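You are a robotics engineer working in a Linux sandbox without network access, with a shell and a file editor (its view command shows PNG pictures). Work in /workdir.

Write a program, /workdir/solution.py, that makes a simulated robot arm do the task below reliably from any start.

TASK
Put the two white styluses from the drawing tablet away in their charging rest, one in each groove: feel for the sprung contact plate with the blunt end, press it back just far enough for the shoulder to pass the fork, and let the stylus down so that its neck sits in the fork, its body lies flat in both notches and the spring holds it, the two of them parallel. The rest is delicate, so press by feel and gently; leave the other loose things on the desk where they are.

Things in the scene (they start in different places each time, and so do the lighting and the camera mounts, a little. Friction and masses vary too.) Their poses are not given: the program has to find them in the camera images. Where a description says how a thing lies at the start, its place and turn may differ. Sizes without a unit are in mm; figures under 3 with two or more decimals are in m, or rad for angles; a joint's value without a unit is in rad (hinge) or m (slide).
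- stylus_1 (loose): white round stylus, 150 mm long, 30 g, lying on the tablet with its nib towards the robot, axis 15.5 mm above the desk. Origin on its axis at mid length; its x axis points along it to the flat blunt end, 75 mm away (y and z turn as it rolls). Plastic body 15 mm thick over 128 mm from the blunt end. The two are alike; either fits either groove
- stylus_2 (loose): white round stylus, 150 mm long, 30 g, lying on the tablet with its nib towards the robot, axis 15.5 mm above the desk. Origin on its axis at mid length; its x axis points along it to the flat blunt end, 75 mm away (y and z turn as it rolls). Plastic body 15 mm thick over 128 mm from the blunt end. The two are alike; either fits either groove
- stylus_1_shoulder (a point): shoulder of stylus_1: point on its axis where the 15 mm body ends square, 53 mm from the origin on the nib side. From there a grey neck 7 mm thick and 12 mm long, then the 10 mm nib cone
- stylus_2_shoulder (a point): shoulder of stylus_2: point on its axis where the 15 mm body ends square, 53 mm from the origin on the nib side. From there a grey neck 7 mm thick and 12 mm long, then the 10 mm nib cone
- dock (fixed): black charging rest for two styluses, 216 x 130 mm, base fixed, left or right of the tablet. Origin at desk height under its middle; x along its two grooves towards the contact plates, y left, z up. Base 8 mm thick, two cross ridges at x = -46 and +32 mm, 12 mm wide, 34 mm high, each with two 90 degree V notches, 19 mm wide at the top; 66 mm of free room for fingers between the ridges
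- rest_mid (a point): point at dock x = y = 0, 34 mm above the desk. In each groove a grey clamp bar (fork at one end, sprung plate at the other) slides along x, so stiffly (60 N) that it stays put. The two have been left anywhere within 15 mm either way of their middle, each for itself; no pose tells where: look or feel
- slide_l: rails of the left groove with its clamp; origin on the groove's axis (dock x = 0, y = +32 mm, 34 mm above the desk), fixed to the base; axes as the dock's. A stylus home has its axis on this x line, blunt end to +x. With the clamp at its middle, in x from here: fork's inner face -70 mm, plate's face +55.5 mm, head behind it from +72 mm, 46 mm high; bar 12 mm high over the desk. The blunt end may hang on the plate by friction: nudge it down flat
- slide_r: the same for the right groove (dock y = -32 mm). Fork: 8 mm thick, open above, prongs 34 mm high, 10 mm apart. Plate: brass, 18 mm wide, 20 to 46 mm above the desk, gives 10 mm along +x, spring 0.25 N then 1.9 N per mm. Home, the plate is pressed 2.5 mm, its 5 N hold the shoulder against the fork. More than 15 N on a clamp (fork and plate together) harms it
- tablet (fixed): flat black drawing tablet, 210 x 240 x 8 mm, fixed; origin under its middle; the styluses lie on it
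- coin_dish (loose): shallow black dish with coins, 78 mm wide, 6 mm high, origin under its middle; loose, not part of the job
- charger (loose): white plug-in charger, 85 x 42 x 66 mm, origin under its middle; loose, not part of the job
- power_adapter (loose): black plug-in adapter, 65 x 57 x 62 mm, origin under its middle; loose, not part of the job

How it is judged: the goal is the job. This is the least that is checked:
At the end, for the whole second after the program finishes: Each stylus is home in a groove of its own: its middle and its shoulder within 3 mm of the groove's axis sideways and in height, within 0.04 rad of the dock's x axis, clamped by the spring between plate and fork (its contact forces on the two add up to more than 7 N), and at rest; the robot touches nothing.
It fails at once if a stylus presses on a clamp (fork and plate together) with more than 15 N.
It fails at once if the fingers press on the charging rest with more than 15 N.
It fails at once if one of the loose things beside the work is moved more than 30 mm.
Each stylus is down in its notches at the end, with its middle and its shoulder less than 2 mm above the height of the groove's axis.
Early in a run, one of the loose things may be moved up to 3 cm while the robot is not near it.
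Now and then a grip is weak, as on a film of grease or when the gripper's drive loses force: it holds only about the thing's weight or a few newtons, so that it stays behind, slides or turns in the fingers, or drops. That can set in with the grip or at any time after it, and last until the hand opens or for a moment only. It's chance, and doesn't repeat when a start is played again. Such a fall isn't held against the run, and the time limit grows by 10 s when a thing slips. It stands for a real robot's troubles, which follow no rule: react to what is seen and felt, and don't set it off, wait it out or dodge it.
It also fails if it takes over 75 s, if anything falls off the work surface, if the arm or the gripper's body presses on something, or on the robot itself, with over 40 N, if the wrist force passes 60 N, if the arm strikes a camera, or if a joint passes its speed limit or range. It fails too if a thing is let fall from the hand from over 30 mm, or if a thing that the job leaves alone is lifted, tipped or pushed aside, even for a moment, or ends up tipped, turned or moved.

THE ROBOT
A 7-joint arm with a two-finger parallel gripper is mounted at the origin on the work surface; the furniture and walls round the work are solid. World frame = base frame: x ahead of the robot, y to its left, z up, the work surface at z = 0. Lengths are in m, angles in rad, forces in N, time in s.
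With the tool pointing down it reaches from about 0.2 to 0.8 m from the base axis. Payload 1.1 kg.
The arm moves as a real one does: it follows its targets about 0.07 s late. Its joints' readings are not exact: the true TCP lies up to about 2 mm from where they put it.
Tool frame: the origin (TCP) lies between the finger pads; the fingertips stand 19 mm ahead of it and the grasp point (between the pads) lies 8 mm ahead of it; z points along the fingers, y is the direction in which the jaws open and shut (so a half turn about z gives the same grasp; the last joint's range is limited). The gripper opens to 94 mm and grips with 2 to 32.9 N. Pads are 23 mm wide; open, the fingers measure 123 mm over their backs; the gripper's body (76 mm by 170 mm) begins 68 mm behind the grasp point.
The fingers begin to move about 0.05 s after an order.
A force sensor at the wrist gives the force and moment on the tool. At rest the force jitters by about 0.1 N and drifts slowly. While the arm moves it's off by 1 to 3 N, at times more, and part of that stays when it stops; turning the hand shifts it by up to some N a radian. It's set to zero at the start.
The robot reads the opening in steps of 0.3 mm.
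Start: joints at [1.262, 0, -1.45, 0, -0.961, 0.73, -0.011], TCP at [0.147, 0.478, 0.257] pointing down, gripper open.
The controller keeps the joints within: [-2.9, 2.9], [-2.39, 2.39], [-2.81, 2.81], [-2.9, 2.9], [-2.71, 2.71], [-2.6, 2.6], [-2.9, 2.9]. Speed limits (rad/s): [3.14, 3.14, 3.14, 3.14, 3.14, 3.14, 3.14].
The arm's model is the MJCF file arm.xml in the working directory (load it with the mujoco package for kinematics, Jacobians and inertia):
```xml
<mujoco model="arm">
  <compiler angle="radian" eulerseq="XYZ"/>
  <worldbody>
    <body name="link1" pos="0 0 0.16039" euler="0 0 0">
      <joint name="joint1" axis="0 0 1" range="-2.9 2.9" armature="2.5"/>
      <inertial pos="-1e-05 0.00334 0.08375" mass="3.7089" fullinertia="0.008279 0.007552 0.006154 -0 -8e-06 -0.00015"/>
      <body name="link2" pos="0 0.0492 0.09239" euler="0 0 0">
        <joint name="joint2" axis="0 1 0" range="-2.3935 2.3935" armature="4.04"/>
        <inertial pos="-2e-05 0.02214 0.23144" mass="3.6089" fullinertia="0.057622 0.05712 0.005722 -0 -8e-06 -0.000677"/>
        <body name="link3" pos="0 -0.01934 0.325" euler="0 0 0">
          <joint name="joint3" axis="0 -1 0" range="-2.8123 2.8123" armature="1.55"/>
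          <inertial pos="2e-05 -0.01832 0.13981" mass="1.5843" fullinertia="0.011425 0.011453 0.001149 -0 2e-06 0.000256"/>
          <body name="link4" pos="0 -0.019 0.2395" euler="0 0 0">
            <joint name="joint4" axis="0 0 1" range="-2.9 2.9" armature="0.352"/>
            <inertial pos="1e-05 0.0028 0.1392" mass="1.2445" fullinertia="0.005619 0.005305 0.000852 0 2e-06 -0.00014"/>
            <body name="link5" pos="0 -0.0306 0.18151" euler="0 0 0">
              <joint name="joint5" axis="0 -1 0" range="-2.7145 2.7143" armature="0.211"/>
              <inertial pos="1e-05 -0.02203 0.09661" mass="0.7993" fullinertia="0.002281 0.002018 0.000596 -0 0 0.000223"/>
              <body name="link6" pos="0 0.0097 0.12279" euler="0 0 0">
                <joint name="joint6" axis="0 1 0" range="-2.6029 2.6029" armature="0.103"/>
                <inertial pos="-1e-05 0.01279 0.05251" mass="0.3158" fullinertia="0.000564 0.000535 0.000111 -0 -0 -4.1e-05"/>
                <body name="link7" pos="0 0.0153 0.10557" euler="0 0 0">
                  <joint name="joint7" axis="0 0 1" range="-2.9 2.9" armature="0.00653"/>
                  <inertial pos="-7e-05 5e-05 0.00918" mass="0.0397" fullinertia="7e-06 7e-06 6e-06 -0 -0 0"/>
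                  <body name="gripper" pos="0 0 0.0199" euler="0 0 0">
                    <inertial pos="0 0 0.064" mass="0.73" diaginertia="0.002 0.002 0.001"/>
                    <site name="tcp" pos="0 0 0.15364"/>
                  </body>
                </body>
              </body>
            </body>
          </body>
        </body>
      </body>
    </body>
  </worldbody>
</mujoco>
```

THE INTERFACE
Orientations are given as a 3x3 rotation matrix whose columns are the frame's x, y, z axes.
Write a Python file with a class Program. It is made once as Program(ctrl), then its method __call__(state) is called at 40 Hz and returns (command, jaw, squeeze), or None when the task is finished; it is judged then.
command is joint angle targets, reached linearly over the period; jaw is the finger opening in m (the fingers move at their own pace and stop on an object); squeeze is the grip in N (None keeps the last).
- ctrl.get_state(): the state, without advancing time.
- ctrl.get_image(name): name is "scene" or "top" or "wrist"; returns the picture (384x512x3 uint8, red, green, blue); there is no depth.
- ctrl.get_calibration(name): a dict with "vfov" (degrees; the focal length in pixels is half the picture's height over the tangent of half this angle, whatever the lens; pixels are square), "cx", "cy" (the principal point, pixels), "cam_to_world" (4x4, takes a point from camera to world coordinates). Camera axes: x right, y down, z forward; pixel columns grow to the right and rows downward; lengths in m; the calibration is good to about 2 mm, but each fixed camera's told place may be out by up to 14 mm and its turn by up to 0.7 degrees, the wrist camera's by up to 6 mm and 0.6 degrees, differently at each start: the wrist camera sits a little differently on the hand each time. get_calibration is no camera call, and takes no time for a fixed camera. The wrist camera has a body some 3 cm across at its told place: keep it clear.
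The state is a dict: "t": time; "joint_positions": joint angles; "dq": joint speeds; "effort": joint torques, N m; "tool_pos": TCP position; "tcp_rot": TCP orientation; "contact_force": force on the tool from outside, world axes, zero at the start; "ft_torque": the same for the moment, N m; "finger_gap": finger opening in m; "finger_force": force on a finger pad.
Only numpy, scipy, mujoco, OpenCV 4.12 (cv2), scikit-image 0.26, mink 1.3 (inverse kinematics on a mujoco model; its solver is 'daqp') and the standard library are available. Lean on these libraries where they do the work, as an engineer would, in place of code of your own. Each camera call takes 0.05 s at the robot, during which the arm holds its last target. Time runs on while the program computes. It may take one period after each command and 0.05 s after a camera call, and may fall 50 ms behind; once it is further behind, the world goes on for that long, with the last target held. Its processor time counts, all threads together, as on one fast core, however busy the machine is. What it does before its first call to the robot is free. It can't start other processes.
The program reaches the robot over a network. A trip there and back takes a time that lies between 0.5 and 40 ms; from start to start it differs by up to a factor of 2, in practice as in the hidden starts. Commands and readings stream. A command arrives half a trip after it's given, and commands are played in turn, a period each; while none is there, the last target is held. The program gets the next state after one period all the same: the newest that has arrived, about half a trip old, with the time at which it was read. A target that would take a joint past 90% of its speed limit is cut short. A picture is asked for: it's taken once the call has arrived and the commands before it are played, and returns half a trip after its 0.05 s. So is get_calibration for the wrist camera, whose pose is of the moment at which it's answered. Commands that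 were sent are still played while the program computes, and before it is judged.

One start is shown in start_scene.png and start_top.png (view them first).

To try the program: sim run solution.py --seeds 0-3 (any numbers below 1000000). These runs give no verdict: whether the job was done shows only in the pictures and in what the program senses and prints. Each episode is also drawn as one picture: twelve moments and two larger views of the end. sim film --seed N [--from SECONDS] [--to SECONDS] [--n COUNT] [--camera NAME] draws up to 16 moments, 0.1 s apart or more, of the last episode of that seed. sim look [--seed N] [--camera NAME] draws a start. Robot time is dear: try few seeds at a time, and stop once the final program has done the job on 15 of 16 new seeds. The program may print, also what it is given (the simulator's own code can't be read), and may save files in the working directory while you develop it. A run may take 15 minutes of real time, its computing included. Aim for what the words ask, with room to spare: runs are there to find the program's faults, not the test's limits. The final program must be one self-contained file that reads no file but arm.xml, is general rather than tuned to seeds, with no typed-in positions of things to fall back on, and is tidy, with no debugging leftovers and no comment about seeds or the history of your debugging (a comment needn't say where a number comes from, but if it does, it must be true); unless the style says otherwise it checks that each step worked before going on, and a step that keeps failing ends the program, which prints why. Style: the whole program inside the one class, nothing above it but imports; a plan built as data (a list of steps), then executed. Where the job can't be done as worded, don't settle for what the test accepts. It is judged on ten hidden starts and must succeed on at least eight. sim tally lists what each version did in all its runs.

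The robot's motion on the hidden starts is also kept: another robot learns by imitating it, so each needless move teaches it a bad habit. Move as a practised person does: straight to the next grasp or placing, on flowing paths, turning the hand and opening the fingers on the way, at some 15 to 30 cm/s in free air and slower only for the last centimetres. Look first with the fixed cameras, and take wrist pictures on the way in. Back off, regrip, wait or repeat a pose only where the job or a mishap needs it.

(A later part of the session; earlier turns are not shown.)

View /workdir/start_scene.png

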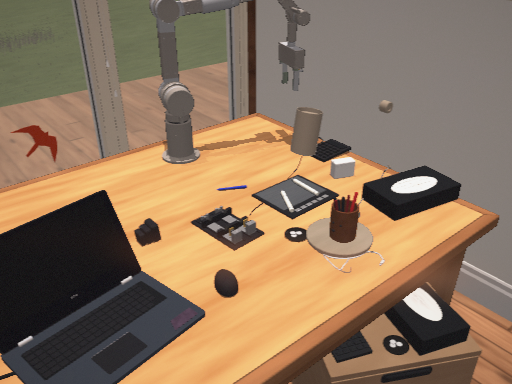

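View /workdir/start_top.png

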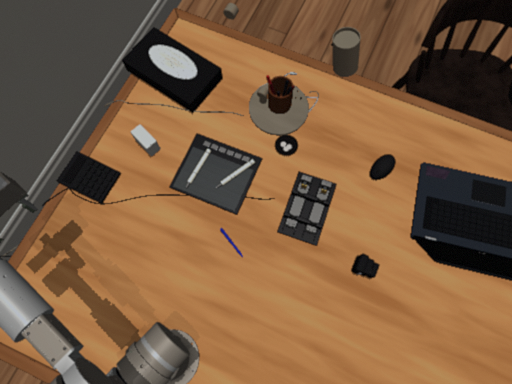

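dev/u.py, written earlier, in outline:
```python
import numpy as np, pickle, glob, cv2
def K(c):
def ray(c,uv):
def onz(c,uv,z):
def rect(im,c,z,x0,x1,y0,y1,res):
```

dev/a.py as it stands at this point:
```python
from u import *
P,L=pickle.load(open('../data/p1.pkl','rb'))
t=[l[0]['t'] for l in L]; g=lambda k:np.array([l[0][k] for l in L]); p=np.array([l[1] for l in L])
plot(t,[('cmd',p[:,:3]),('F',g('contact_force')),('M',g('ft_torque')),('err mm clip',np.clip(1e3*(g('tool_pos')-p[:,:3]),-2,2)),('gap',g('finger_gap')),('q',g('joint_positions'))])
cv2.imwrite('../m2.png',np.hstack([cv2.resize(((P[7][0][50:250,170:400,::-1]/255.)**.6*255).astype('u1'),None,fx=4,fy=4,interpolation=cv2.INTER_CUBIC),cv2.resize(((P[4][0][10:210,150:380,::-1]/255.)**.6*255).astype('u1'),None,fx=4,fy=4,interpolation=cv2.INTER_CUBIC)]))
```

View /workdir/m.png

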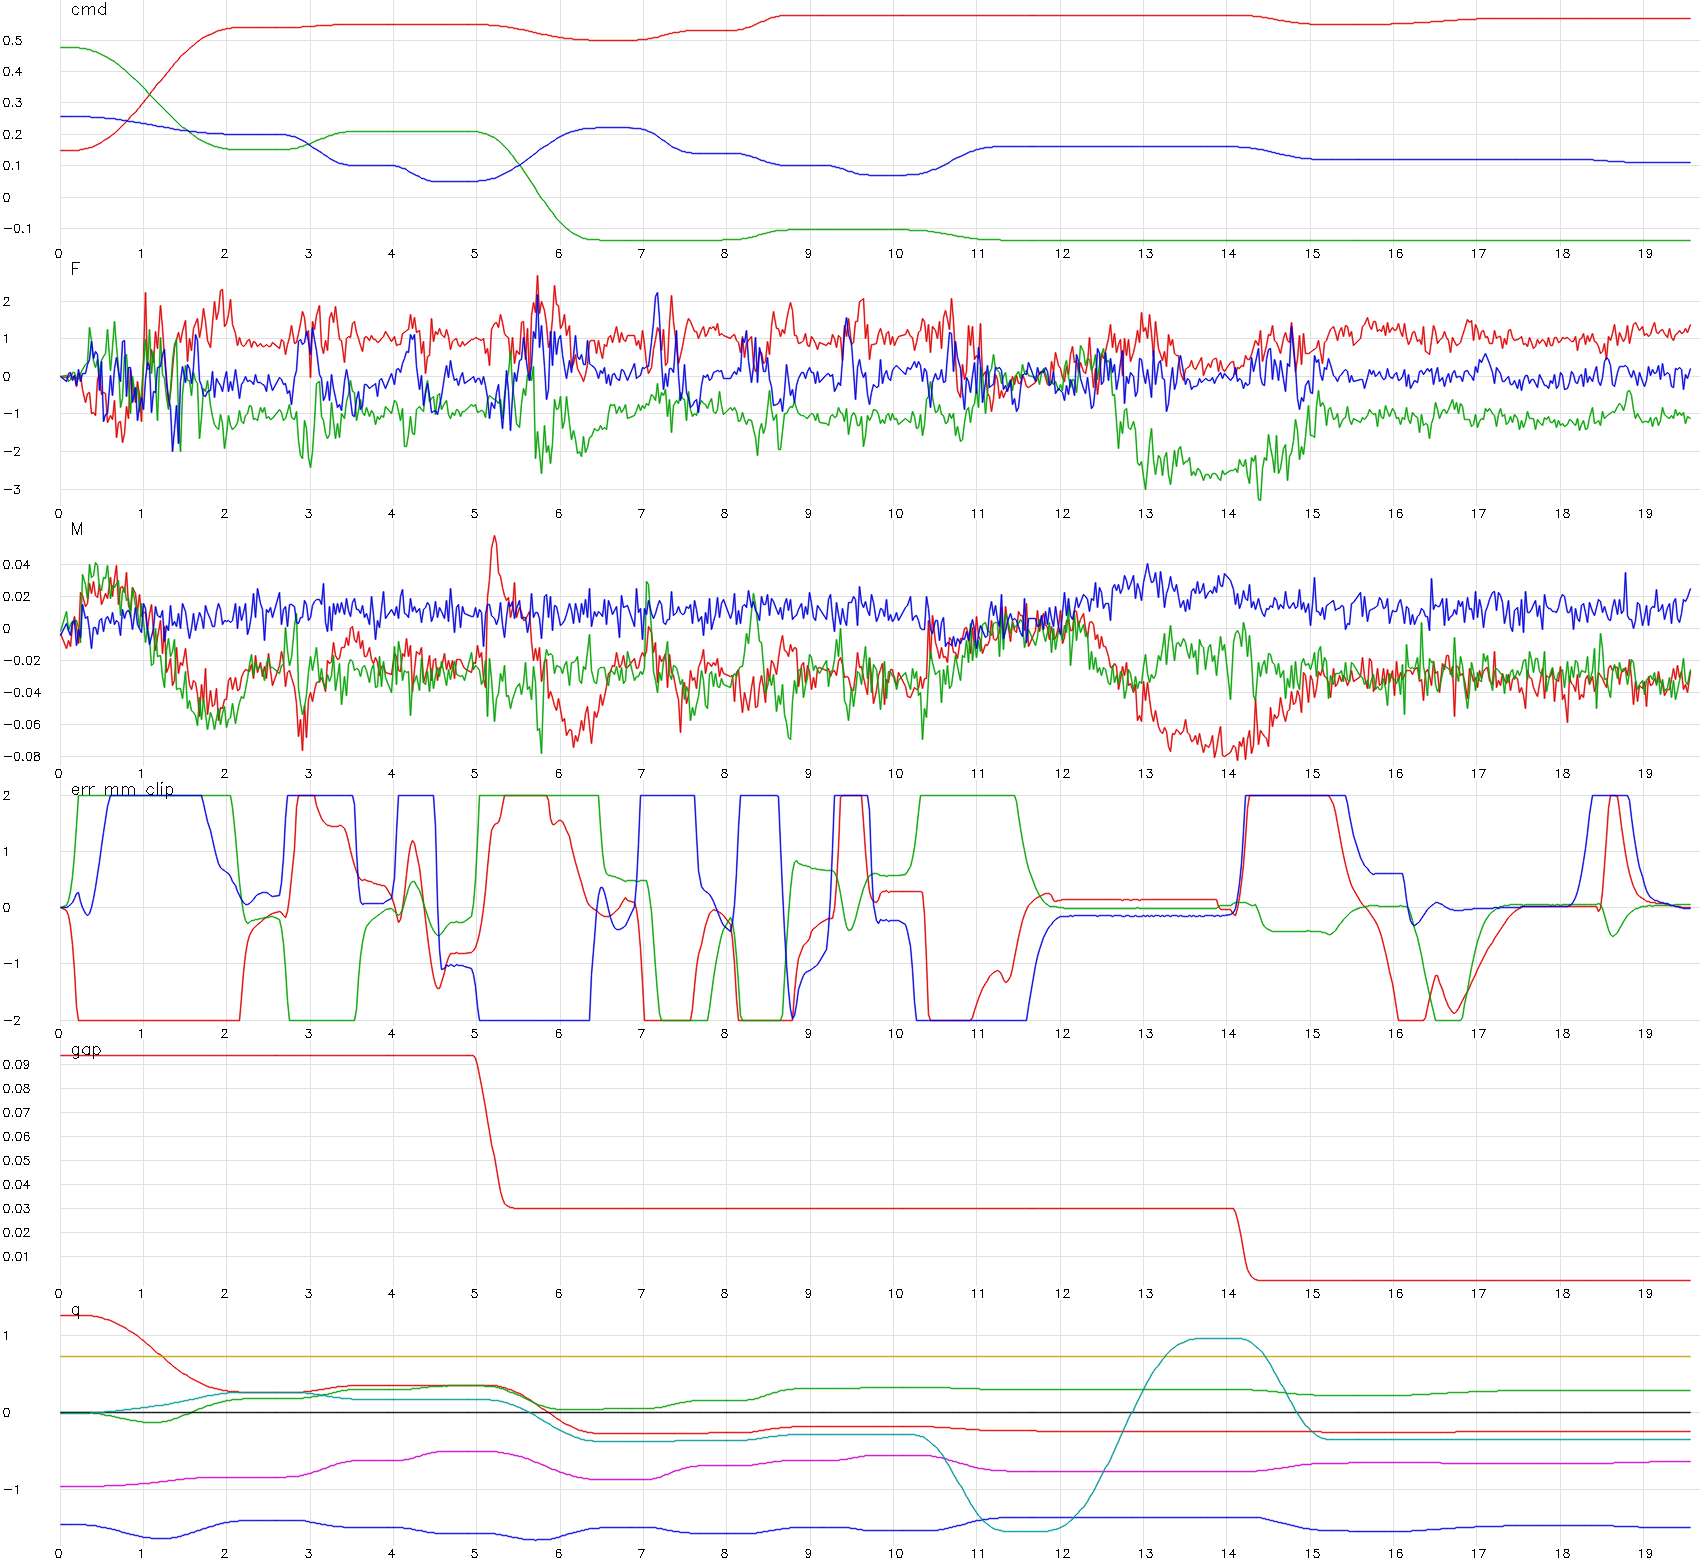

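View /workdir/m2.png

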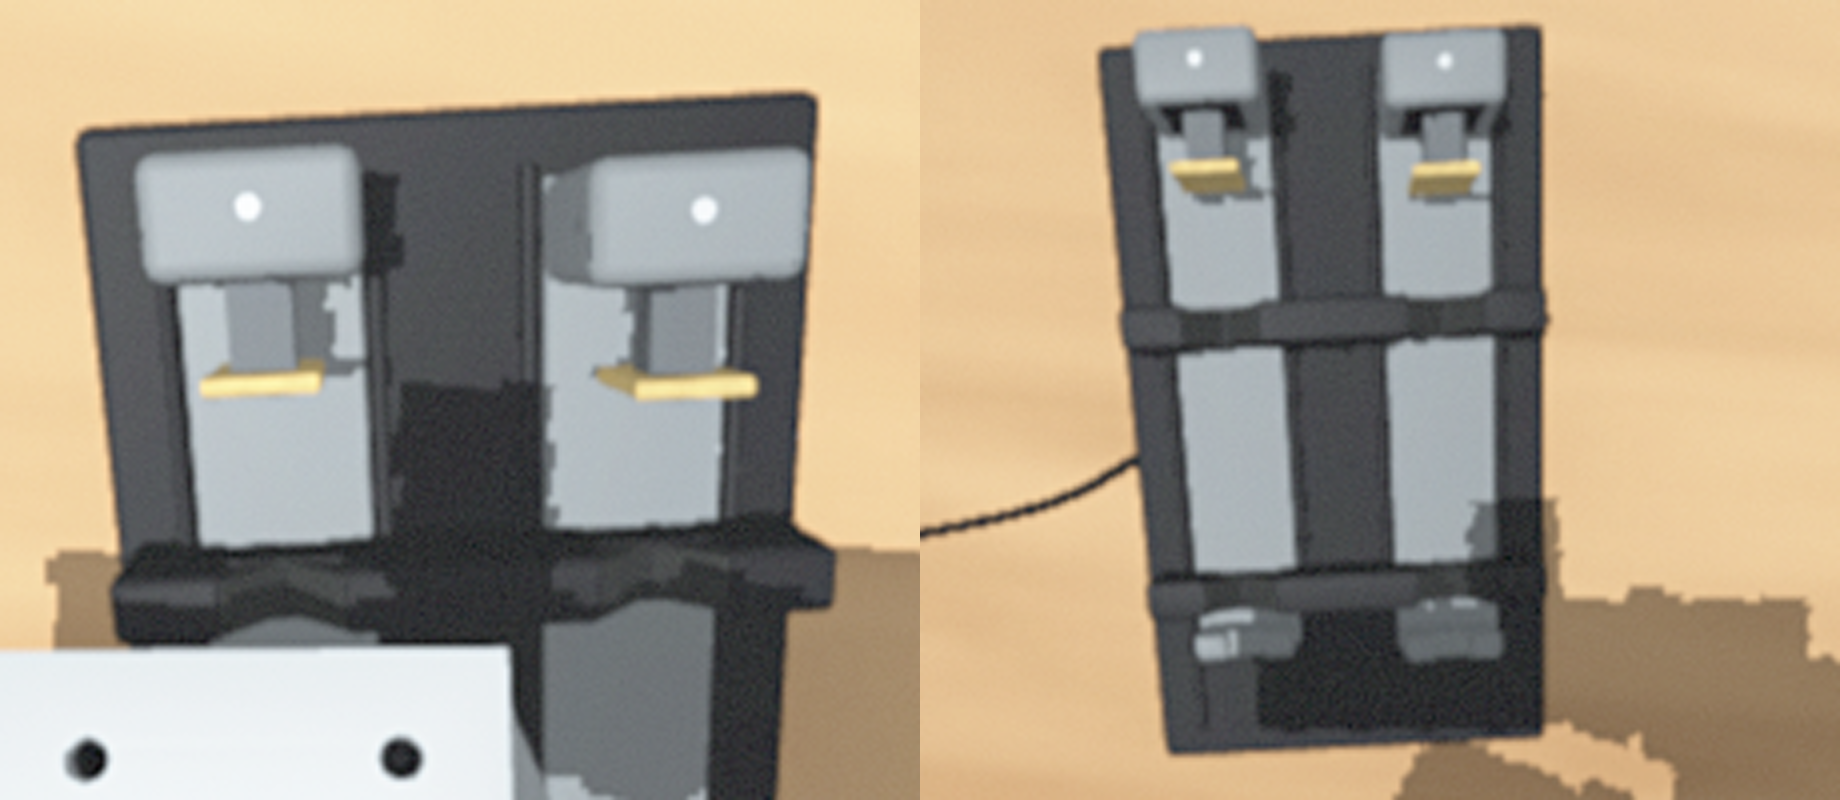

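```bash
cd /workdir/dev; cat > a.py <<'E'
from u import *
import mujoco
P,L=pickle.load(open('../data/p1.pkl','rb'))
t=np.array([l[0]['t'] for l in L]); g=lambda k:np.array([l[0][k] for l in L]); qc=np.array([l[2] for l in L]); q=g('joint_positions')
m=mujoco.MjModel.from_xml_path('../arm.xml');d=mujoco.MjData(m);G=[]
for a in q: d.qpos[:]=a; mujoco.mj_forward(m,d); G.append(d.qfrc_bias.copy())
tau=g('effort')-np.array(G)
s=t>14.9
rows=[]
for j in (0,1,2,4):
    rows.append((f'q{j+1} cmd/meas mrad',1e3*(np.c_[qc[s,j],q[s,j]]-qc[-1,j]).clip(-.025,.025)))
rows.append(('err',1e3*(qc-q)[s].clip(-.008,.008)))
rows.append(('tau',tau[s]))
plot(t[s],rows)
s=t<11
ql=np.array([np.interp(t-.07,t+.025,qc[:,j]) for j in range(7)]).T
plot(t[s],[(f'q{j+1}: lagged err mrad, tau, dq*10',np.c_[1e3*(ql-q)[s,j],tau[s,j],10*g('dq')[s,j]]) for j in (0,1,2,4,6)],'../m2.png')
E
python a.py
```

View /workdir/m.png

View /workdir/m2.png

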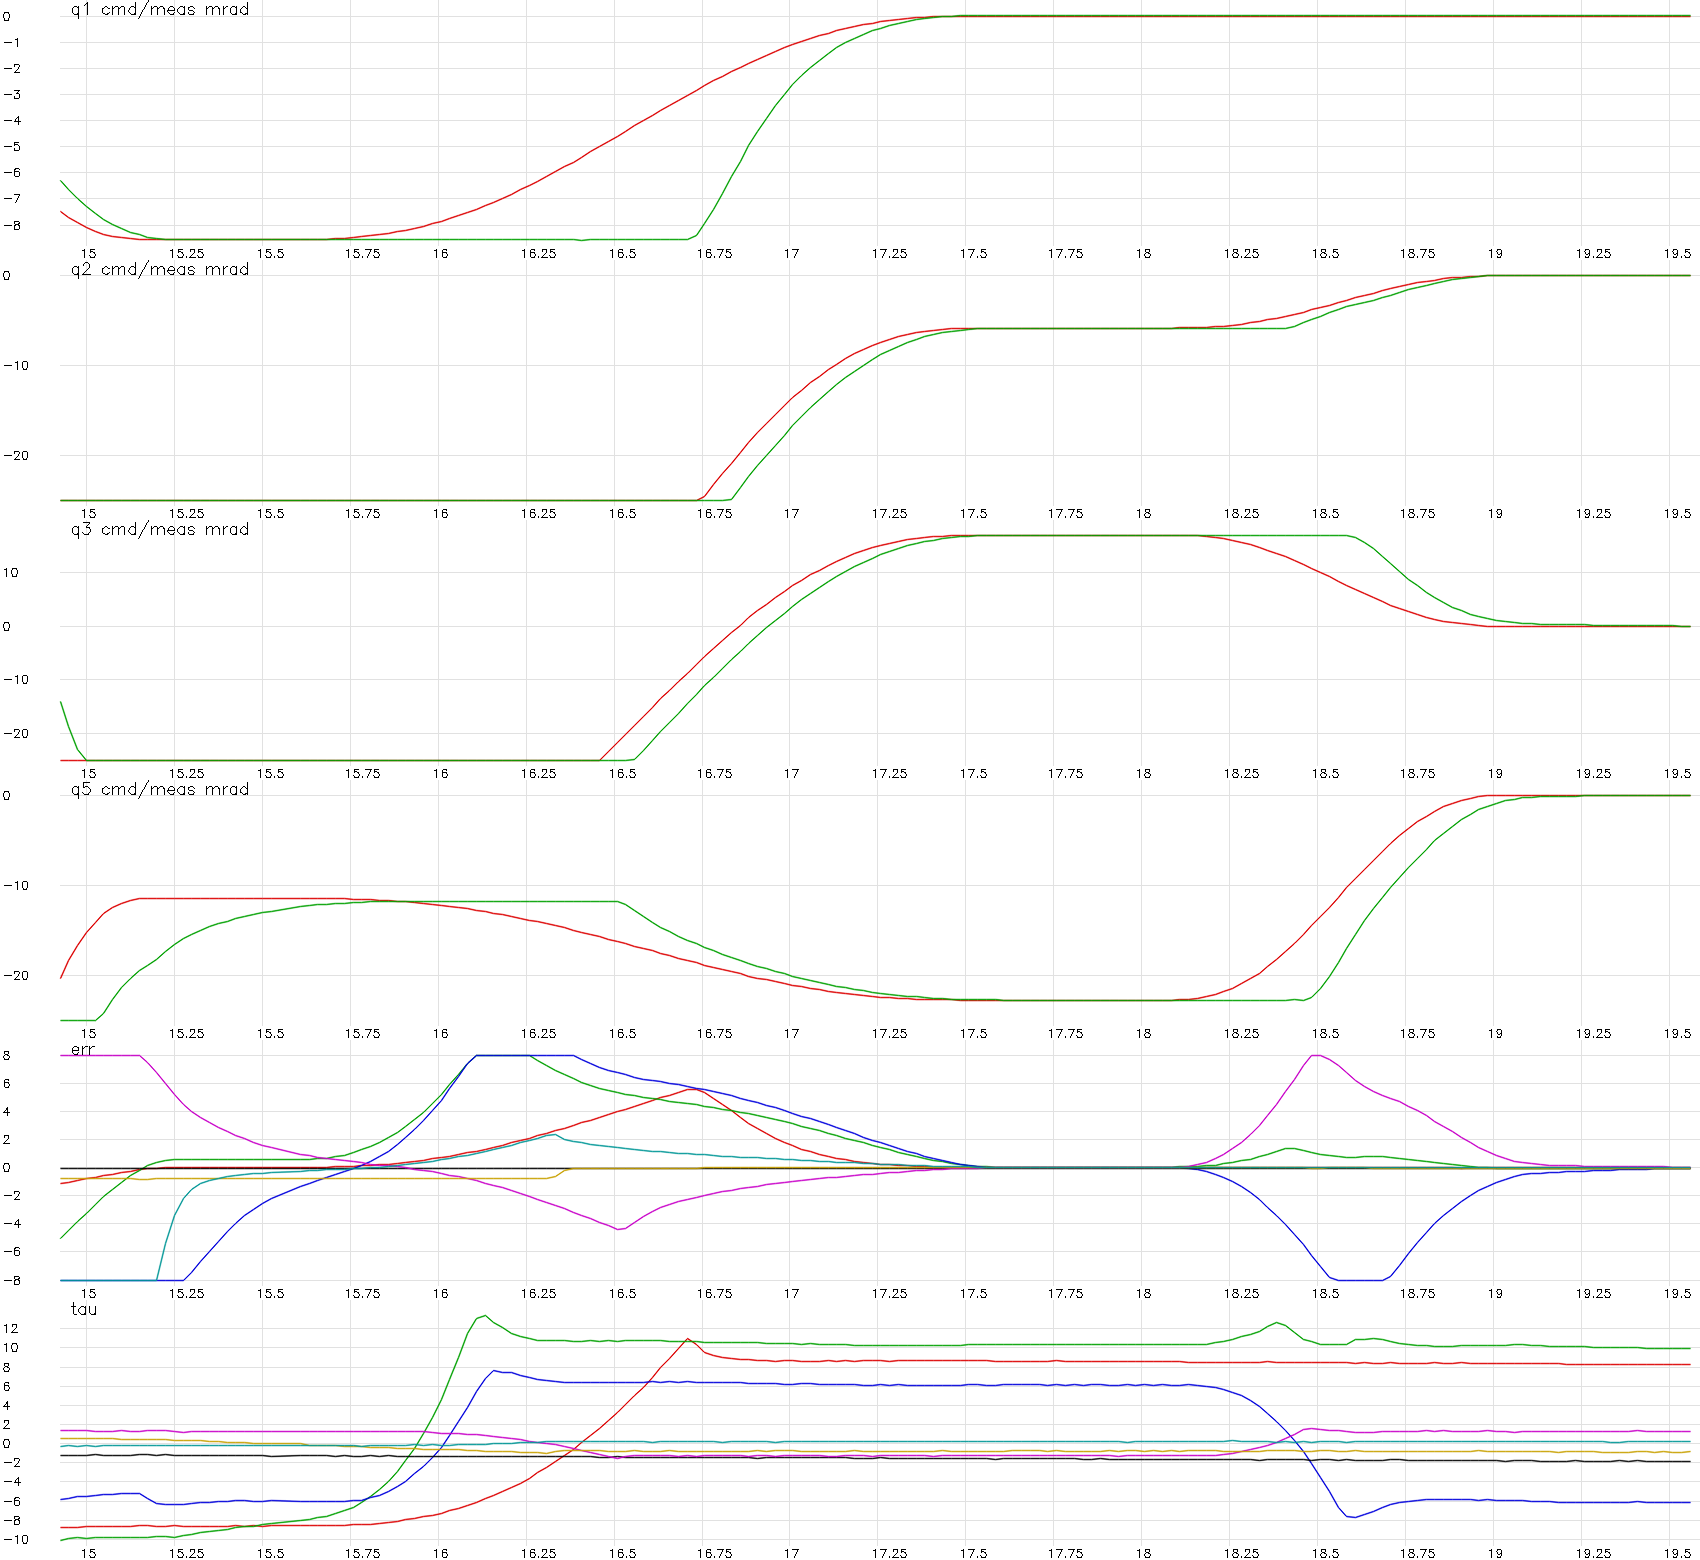

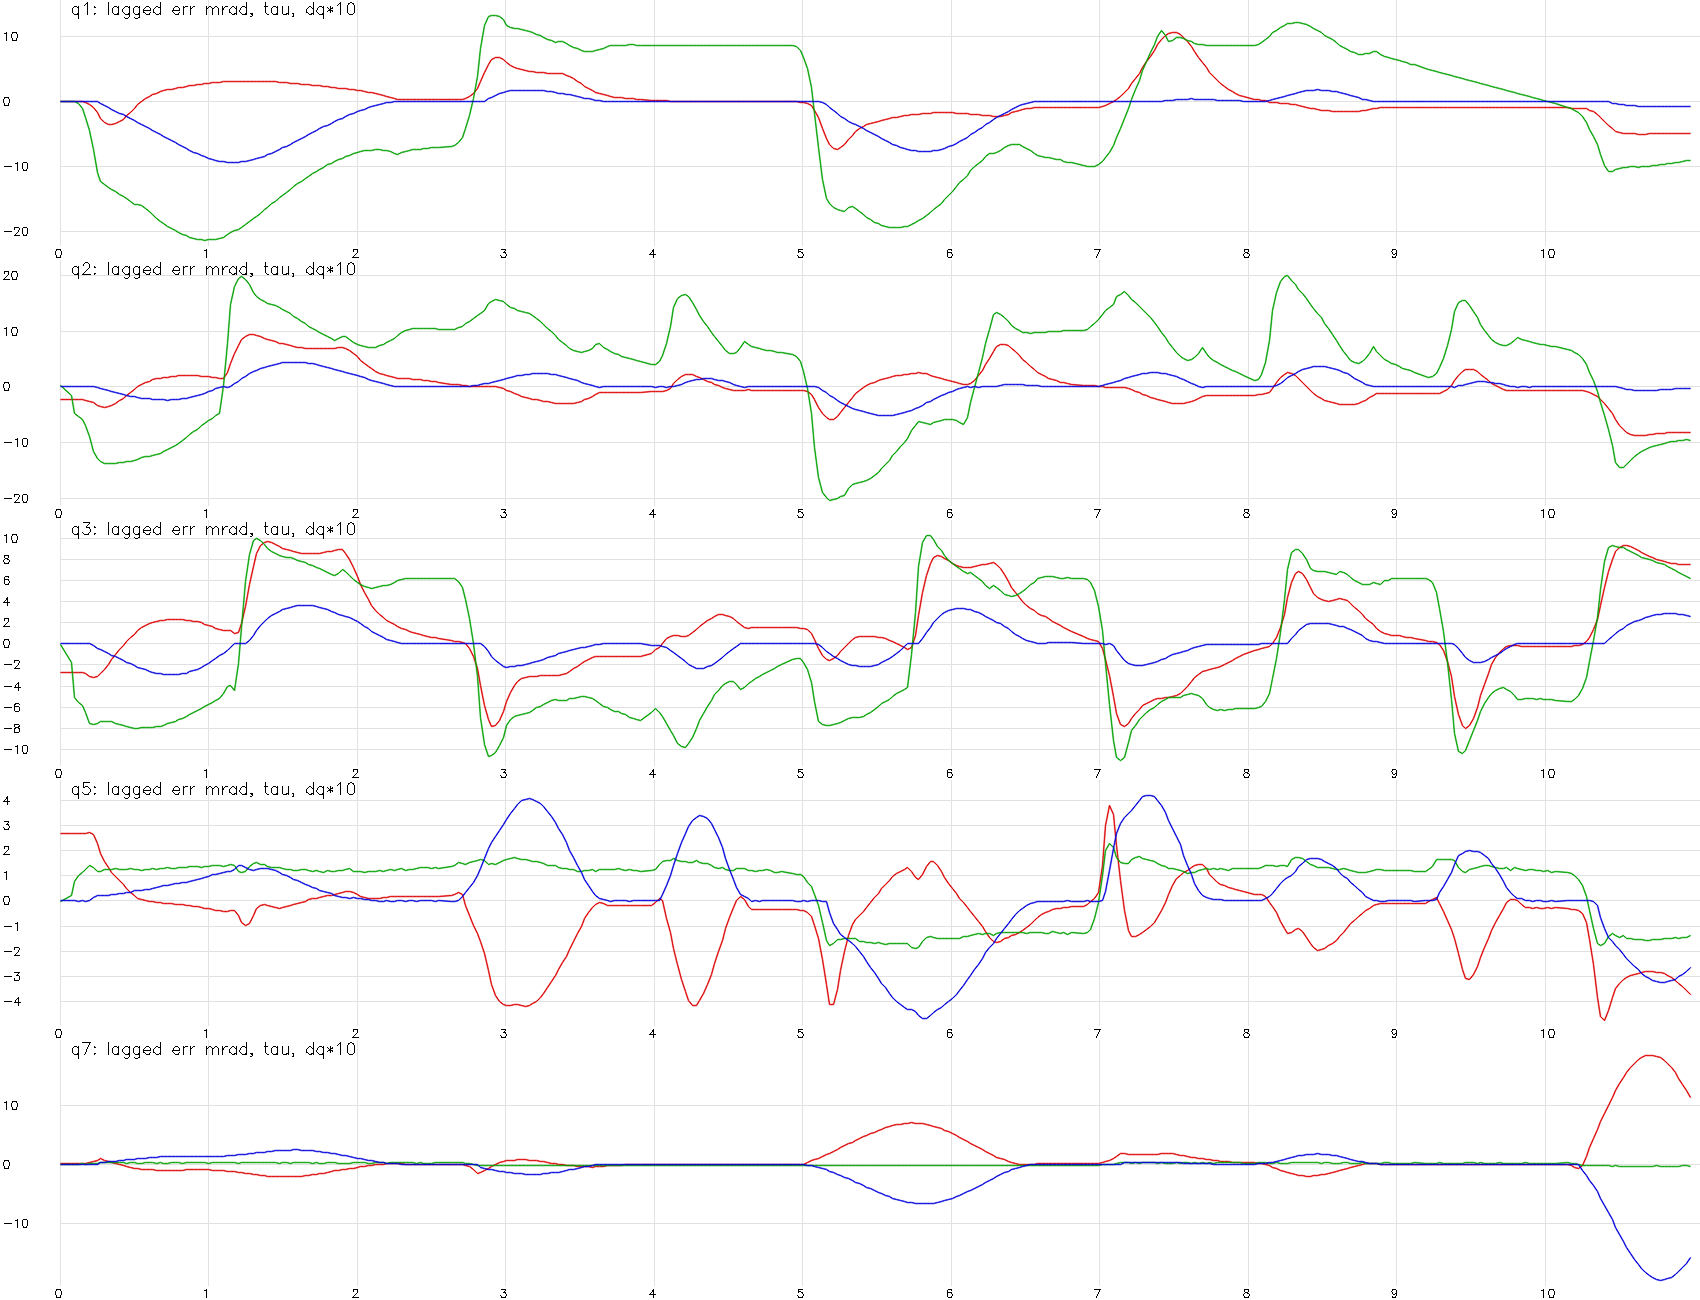

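```bash
cd /workdir/dev; cat > a.py <<'E'
from u import *
import mujoco
P,L=pickle.load(open('../data/p1.pkl','rb'))
t=np.array([l[0]['t'] for l in L]); g=lambda k:np.array([l[0][k] for l in L]); qc=np.array([l[2] for l in L]); q=g('joint_positions');dq=g('dq')
m=mujoco.MjModel.from_xml_path('../arm.xml');d=mujoco.MjData(m);G=[]
for a in q: d.qpos[:]=a; mujoco.mj_forward(m,d); G.append(d.qfrc_bias.copy())
tau=g('effort')-np.array(G)
s=t>15.7
for j in (0,1,2,4,5,6):
  best=[]
  for lag in np.arange(0,.1,.005):
    e=(np.interp(t-lag,t+.025,qc[:,j])-q[:,j])[s]
    I=np.r_[0,np.cumsum((e[1:]+e[:-1])/2*np.diff(t[s]))]
    vc=np.gradient(np.interp(t-lag,t+.025,qc[:,j]),t)[s]
    A=np.c_[e,I,dq[s,j],vc,np.ones(s.sum())]
    x,r,*_=np.linalg.lstsq(A,tau[s,j],rcond=None); best.append((np.sqrt(r[0]/s.sum()),lag,x))
  best.sort(key=lambda b:b[0]); print(j+1,best[0]); print('   ',[b for b in best if b[1]==0][0])
rows=[]
for j,(kp,) in zip((0,1,2),[(1,),(1,),(1,)]):
    pass
for j in (0,2):
  for i in np.where((t>2.6)&(t<4.1))[0][::2]: print(j,f'{t[i]:.3f} e {1e3*(qc[i-1,j]-q[i,j]):.2f} dq {dq[i,j]:.4f} vc {(qc[i-1,j]-qc[i-2,j])*40:.4f} tau {tau[i,j]:.2f}')
E
python a.py
```

```text
1 (np.float64(0.07538375323126513), np.float64(0.05), array([1605.1956, 6234.6646, -124.9829,  109.5867,   -8.5738]))
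    (np.float64(0.09433976289413122), np.float64(0.0), array([1588.3102, 5440.0296, -104.9748,   25.2492,   -8.7038]))
2 (np.float64(0.1355892423339878), np.float64(0.055), array([2059.9999, 7542.6821, -148.2691,  157.1097,   -8.6423]))
    (np.float64(0.5620988445947145), np.float64(0.0), array([2230.4435, 3214.4451,  -89.8165,   61.1588,   -8.8501]))
3 (np.float64(0.14577927150228612), np.float64(0.06), array([1153.3449, 4823.1005,  -70.2646,   69.6324,   -5.1172]))
    (np.float64(1.7845588145053035), np.float64(0.0), array([1271.9846, 2198.83  ,  -35.5835,   32.8922,   -8.9186]))
5 (np.float64(0.03083731666918413), np.float64(0.06), array([ 402.4095, 1629.8539,  -12.7222,   13.8255,    1.0988]))
    (np.float64(0.1945877896347331), np.float64(0.0), array([373.6358, 930.7894,  -8.152 , -14.0015,   0.7521]))
6 (np.float64(0.025565578652490657), np.float64(0.095), array([ 371.9139, 1530.6046,   -3.2764,   43.3587,    0.0504]))
    (np.float64(0.025893482989456113), np.float64(0.0), array([ 348.9097, 1517.232 ,   -3.3343,   14.7064,    0.0275]))
7 (np.float64(0.024448646032336374), np.float64(0.055), array([143.6497, 553.7872,  -0.0126,  -0.2877,  -0.1839]))
    (np.float64(0.02510768274231786), np.float64(0.0), array([141.4863, 342.9195,   0.9478,  -3.9113,  -0.198 ]))
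0 2.633 e 0.30 dq 0.0008 vc 0.0006 tau -6.93
0 2.683 e 0.65 dq 0.0001 vc 0.0101 tau -6.34
0 2.733 e 1.84 dq 0.0005 vc 0.0291 tau -4.17
0 2.783 e 4.21 dq -0.0003 vc 0.0538 tau 0.49
0 2.833 e 7.92 dq 0.0000 vc 0.0811 tau 8.15
0 2.883 e 12.35 dq 0.0401 vc 0.1080 tau 13.16
0 2.933 e 15.21 dq 0.0975 vc 0.1322 tau 13.26
0 2.983 e 16.44 dq 0.1434 vc 0.1519 tau 12.60
0 3.033 e 16.79 dq 0.1628 vc 0.1657 tau 11.41
0 3.083 e 16.95 dq 0.1720 vc 0.1729 tau 11.19
0 3.133 e 16.87 dq 0.1773 vc 0.1731 tau 10.90
0 3.183 e 16.45 dq 0.1753 vc 0.1664 tau 10.58
0 3.233 e 15.63 dq 0.1693 vc 0.1534 tau 10.16
0 3.283 e 14.46 dq 0.1562 vc 0.1351 tau 9.62
0 3.333 e 12.97 dq 0.1385 vc 0.1126 tau 9.14
0 3.383 e 11.20 dq 0.1210 vc 0.0875 tau 9.20
0 3.433 e 8.97 dq 0.1037 vc 0.0617 tau 8.65
0 3.483 e 6.51 dq 0.0814 vc 0.0373 tau 8.10
0 3.533 e 4.21 dq 0.0546 vc 0.0169 tau 7.76
0 3.583 e 2.40 dq 0.0316 vc 0.0036 tau 7.73
0 3.633 e 1.32 dq 0.0139 vc 0.0000 tau 7.99
0 3.683 e 0.88 dq 0.0043 vc 0.0000 tau 8.45
0 3.733 e 0.70 dq 0.0030 vc 0.0000 tau 8.64
0 3.783 e 0.59 dq 0.0022 vc 0.0000 tau 8.65
0 3.833 e 0.48 dq 0.0018 vc 0.0000 tau 8.70
0 3.883 e 0.39 dq 0.0021 vc 0.0000 tau 8.67
0 3.983 e 0.21 dq 0.0025 vc -0.0000 tau 8.63
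0 4.033 e 0.15 dq 0.0011 vc -0.0000 tau 8.63
0 4.083 e 0.10 dq 0.0006 vc -0.0000 tau 8.68
2 2.633 e 0.29 dq 0.0015 vc -0.0009 tau 6.20
2 2.683 e -0.28 dq -0.0015 vc -0.0151 tau 5.88
2 2.733 e -2.05 dq 0.0006 vc -0.0431 tau 4.17
2 2.783 e -5.54 dq 0.0012 vc -0.0788 tau 0.01
2 2.833 e -10.89 dq 0.0002 vc -0.1161 tau -7.00
2 2.883 e -16.57 dq -0.0734 vc -0.1498 tau -10.66
2 2.933 e -19.25 dq -0.1580 vc -0.1758 tau -10.26
2 2.983 e -19.32 dq -0.2108 vc -0.1915 tau -8.83
2 3.033 e -18.20 dq -0.2186 vc -0.1960 tau -7.15
2 3.083 e -17.08 dq -0.2091 vc -0.1897 tau -6.76
2 3.133 e -15.91 dq -0.1937 vc -0.1745 tau -6.60
2 3.183 e -14.50 dq -0.1783 vc -0.1529 tau -6.28
2 3.233 e -12.81 dq -0.1567 vc -0.1278 tau -5.95
2 3.283 e -11.00 dq -0.1303 vc -0.1018 tau -5.53
2 3.333 e -9.20 dq -0.1067 vc -0.0770 tau -5.29
2 3.383 e -7.50 dq -0.0841 vc -0.0548 tau -5.41
2 3.433 e -5.73 dq -0.0668 vc -0.0360 tau -5.20
2 3.483 e -4.04 dq -0.0484 vc -0.0207 tau -5.04
2 3.533 e -2.64 dq -0.0317 vc -0.0091 tau -5.03
2 3.583 e -1.69 dq -0.0153 vc -0.0019 tau -5.23
2 3.633 e -1.24 dq -0.0030 vc 0.0000 tau -5.62
2 3.683 e -1.21 dq 0.0006 vc 0.0000 tau -6.07
2 3.733 e -1.22 dq 0.0007 vc 0.0000 tau -6.36
2 3.783 e -1.22 dq 0.0005 vc 0.0000 tau -6.64
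2 3.833 e -1.21 dq 0.0002 vc 0.0000 tau -6.94
2 3.883 e -1.22 dq -0.0006 vc 0.0000 tau -7.15
2 3.983 e -0.93 dq -0.0133 vc -0.0022 tau -6.48
2 4.033 e -1.42 dq -0.0157 vc -0.0348 tau -6.49
2 4.083 e -4.02 dq -0.0381 vc -0.0914 tau -7.51
```

```bash
cd /workdir/dev; cat > a.py <<'E'
from u import *
import mujoco
P,L=pickle.load(open('../data/p1.pkl','rb'))
t=np.array([l[0]['t'] for l in L]); g=lambda k:np.array([l[0][k] for l in L]); qc=np.array([l[2] for l in L]); q=g('joint_positions');dq=g('dq')
m=mujoco.MjModel.from_xml_path('../arm.xml');d=mujoco.MjData(m);G=[];ID=[]
ddq=np.gradient(dq,t,axis=0)
for a,v,ac in zip(q,dq,ddq):
    d.qpos[:]=a;d.qvel[:]=v; mujoco.mj_forward(m,d); G.append(d.qfrc_bias.copy()); r=np.zeros(7); mujoco.mj_mulM(m,d,r,ac); ID.append(r)
tau=g('effort')-np.array(G); fr=tau-np.array(ID)
kp=[1600,2060,1150,400,400,360,143];kd=[115,150,70,13,13,8,1]
rows=[]
for j in (0,1,2,4):
    c=np.interp(t-.055,t+.025,qc[:,j]); e=c-q[:,j]; vc=np.gradient(c,t)
    I=(tau[:,j]-kp[j]*e-kd[j]*(vc-dq[:,j]))/kp[j]
    rows.append((f'q{j+1}: e mrad, I mrad, dq*20',np.c_[1e3*e,1e3*I,20*dq[:,j]][t<11]))
    mv=abs(dq[:,j])>.02; print(j,np.linalg.lstsq(np.c_[np.sign(dq[mv,j]),dq[mv,j]],fr[mv,j],rcond=None)[0])
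plot(t[t<11],rows,H=330)
E
python a.py
```

View /workdir/m.png

```text
0 [ 8.7053 12.0518]
1 [10.4183  5.666 ]
2 [6.1576 4.0164]
4 [1.2768 0.778 ]
```

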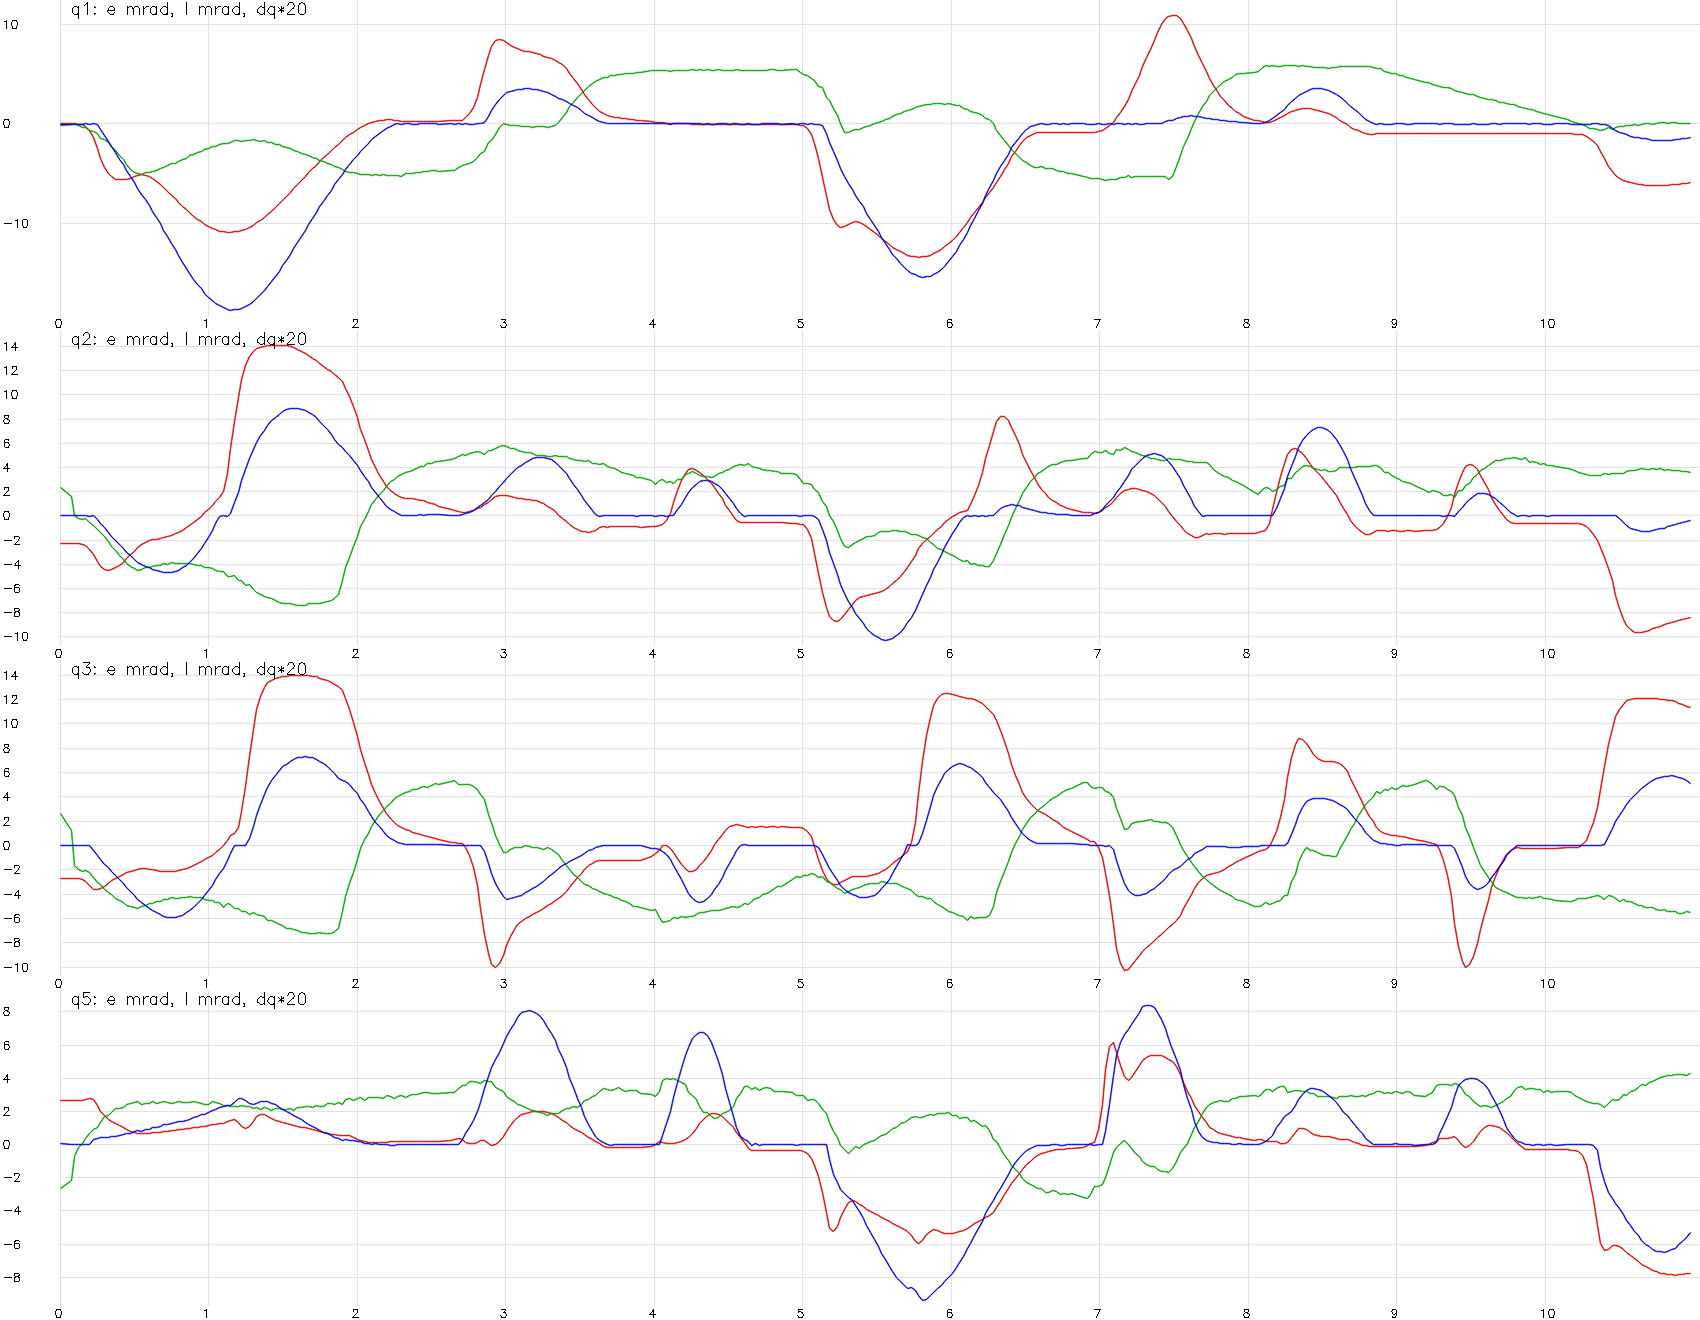

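```bash
cd /workdir/dev; cat > jsim.py <<'E'
from u import *
import mujoco
P,L=pickle.load(open('../data/p1.pkl','rb'))
t=np.array([l[0]['t'] for l in L]); g=lambda k:np.array([l[0][k] for l in L]); qc=np.array([l[2] for l in L]); qm=g('joint_positions')
m=mujoco.MjModel.from_xml_path('../arm.xml');m.opt.gravity[:]=0;m.opt.timestep=.00125
kp=np.array([1600,2060,1150,400,400,360,143.]);kd=np.array([115,150,70,13,13,8,1.]);F=np.array([8.7,10.4,6.2,1.2,1.28,.8,.2])
m.dof_damping[:]=[12,5.7,4,.8,.8,.5,.1]; m.dof_solimp[:,:2]=.9999; m.dof_solref[:,0]=.003
def run(comp,fs=1,lat=0.002,mode=0):
    d=mujoco.MjData(m); d.qpos[:]=qm[0]; I=np.zeros(7); out=[]; ct=[-1,0];cq=[qm[0]]*2; hist=[d.qpos.copy()]; v=np.zeros(7)
    s=np.zeros(7);z=np.zeros(7);off=np.zeros(7); f=comp*F/kp; prev=qc[0]; cmds=[]
    for k in range(len(t)):
        q=hist[max(0,len(hist)-1-int(lat/.00125))]; out.append(d.qpos.copy())
        e=qc[k]-q; s=np.where(abs(e)>4e-4,np.sign(e),s)
        off+=(s*f-z-off)*(1-np.exp(-.025/np.maximum(kd/kp,.03)))
        if abs(qc[k]-prev).max()*40<.3: z+=4*.025*off
        prev=qc[k]
        ct.append((k+1)*.025);cq.append(qc[k]+off); cmds.append(off.copy()); C=np.array(cq[-10:]);T=ct[-10:]
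        for i in range(20):
            tt=d.time-.053-lat; a=np.searchsorted(T,tt).clip(1,len(T)-1); vc=(C[a]-C[a-1])/(T[a]-T[a-1]); c=C[a-1]+vc*(tt-T[a-1]); v+=(vc-v)*.15
            er=c-d.qpos
            if abs(v).max()<.3: I+=4*er*.00125
            m.dof_frictionloss[:]=fs*F*(1+.27*np.exp(-(d.qvel/.002)**2))
            d.qfrc_applied[:]=kp*(er+I)+kd*(v-d.qvel); mujoco.mj_step(m,d); hist.append(d.qpos.copy())
    return np.array(out),np.array(cmds)
def fk(Q):
    d=mujoco.MjData(m);o=[]
    for q in Q: d.qpos[:]=q;mujoco.mj_kinematics(m,d);o.append(d.site_xpos[0].copy())
    return np.array(o)
tt=np.arange(len(t))*.025; ref=fk(np.array([np.interp(tt-.06,tt+.025,qc[:,j]) for j in range(7)]).T)
rows=[('real',(1e3*(fk(qm)-ref)).clip(-5,5))]
for a in [(0,1),(1,1),(1,.75,.02),(1,1.25,.02)]:
    o,c=run(*a); rows.append((str(a),(1e3*(fk(o)-ref)).clip(-5,5)))
rows.append(('off',c*1e3))
plot(tt,rows)
E
python jsim.py
```

View /workdir/m.png

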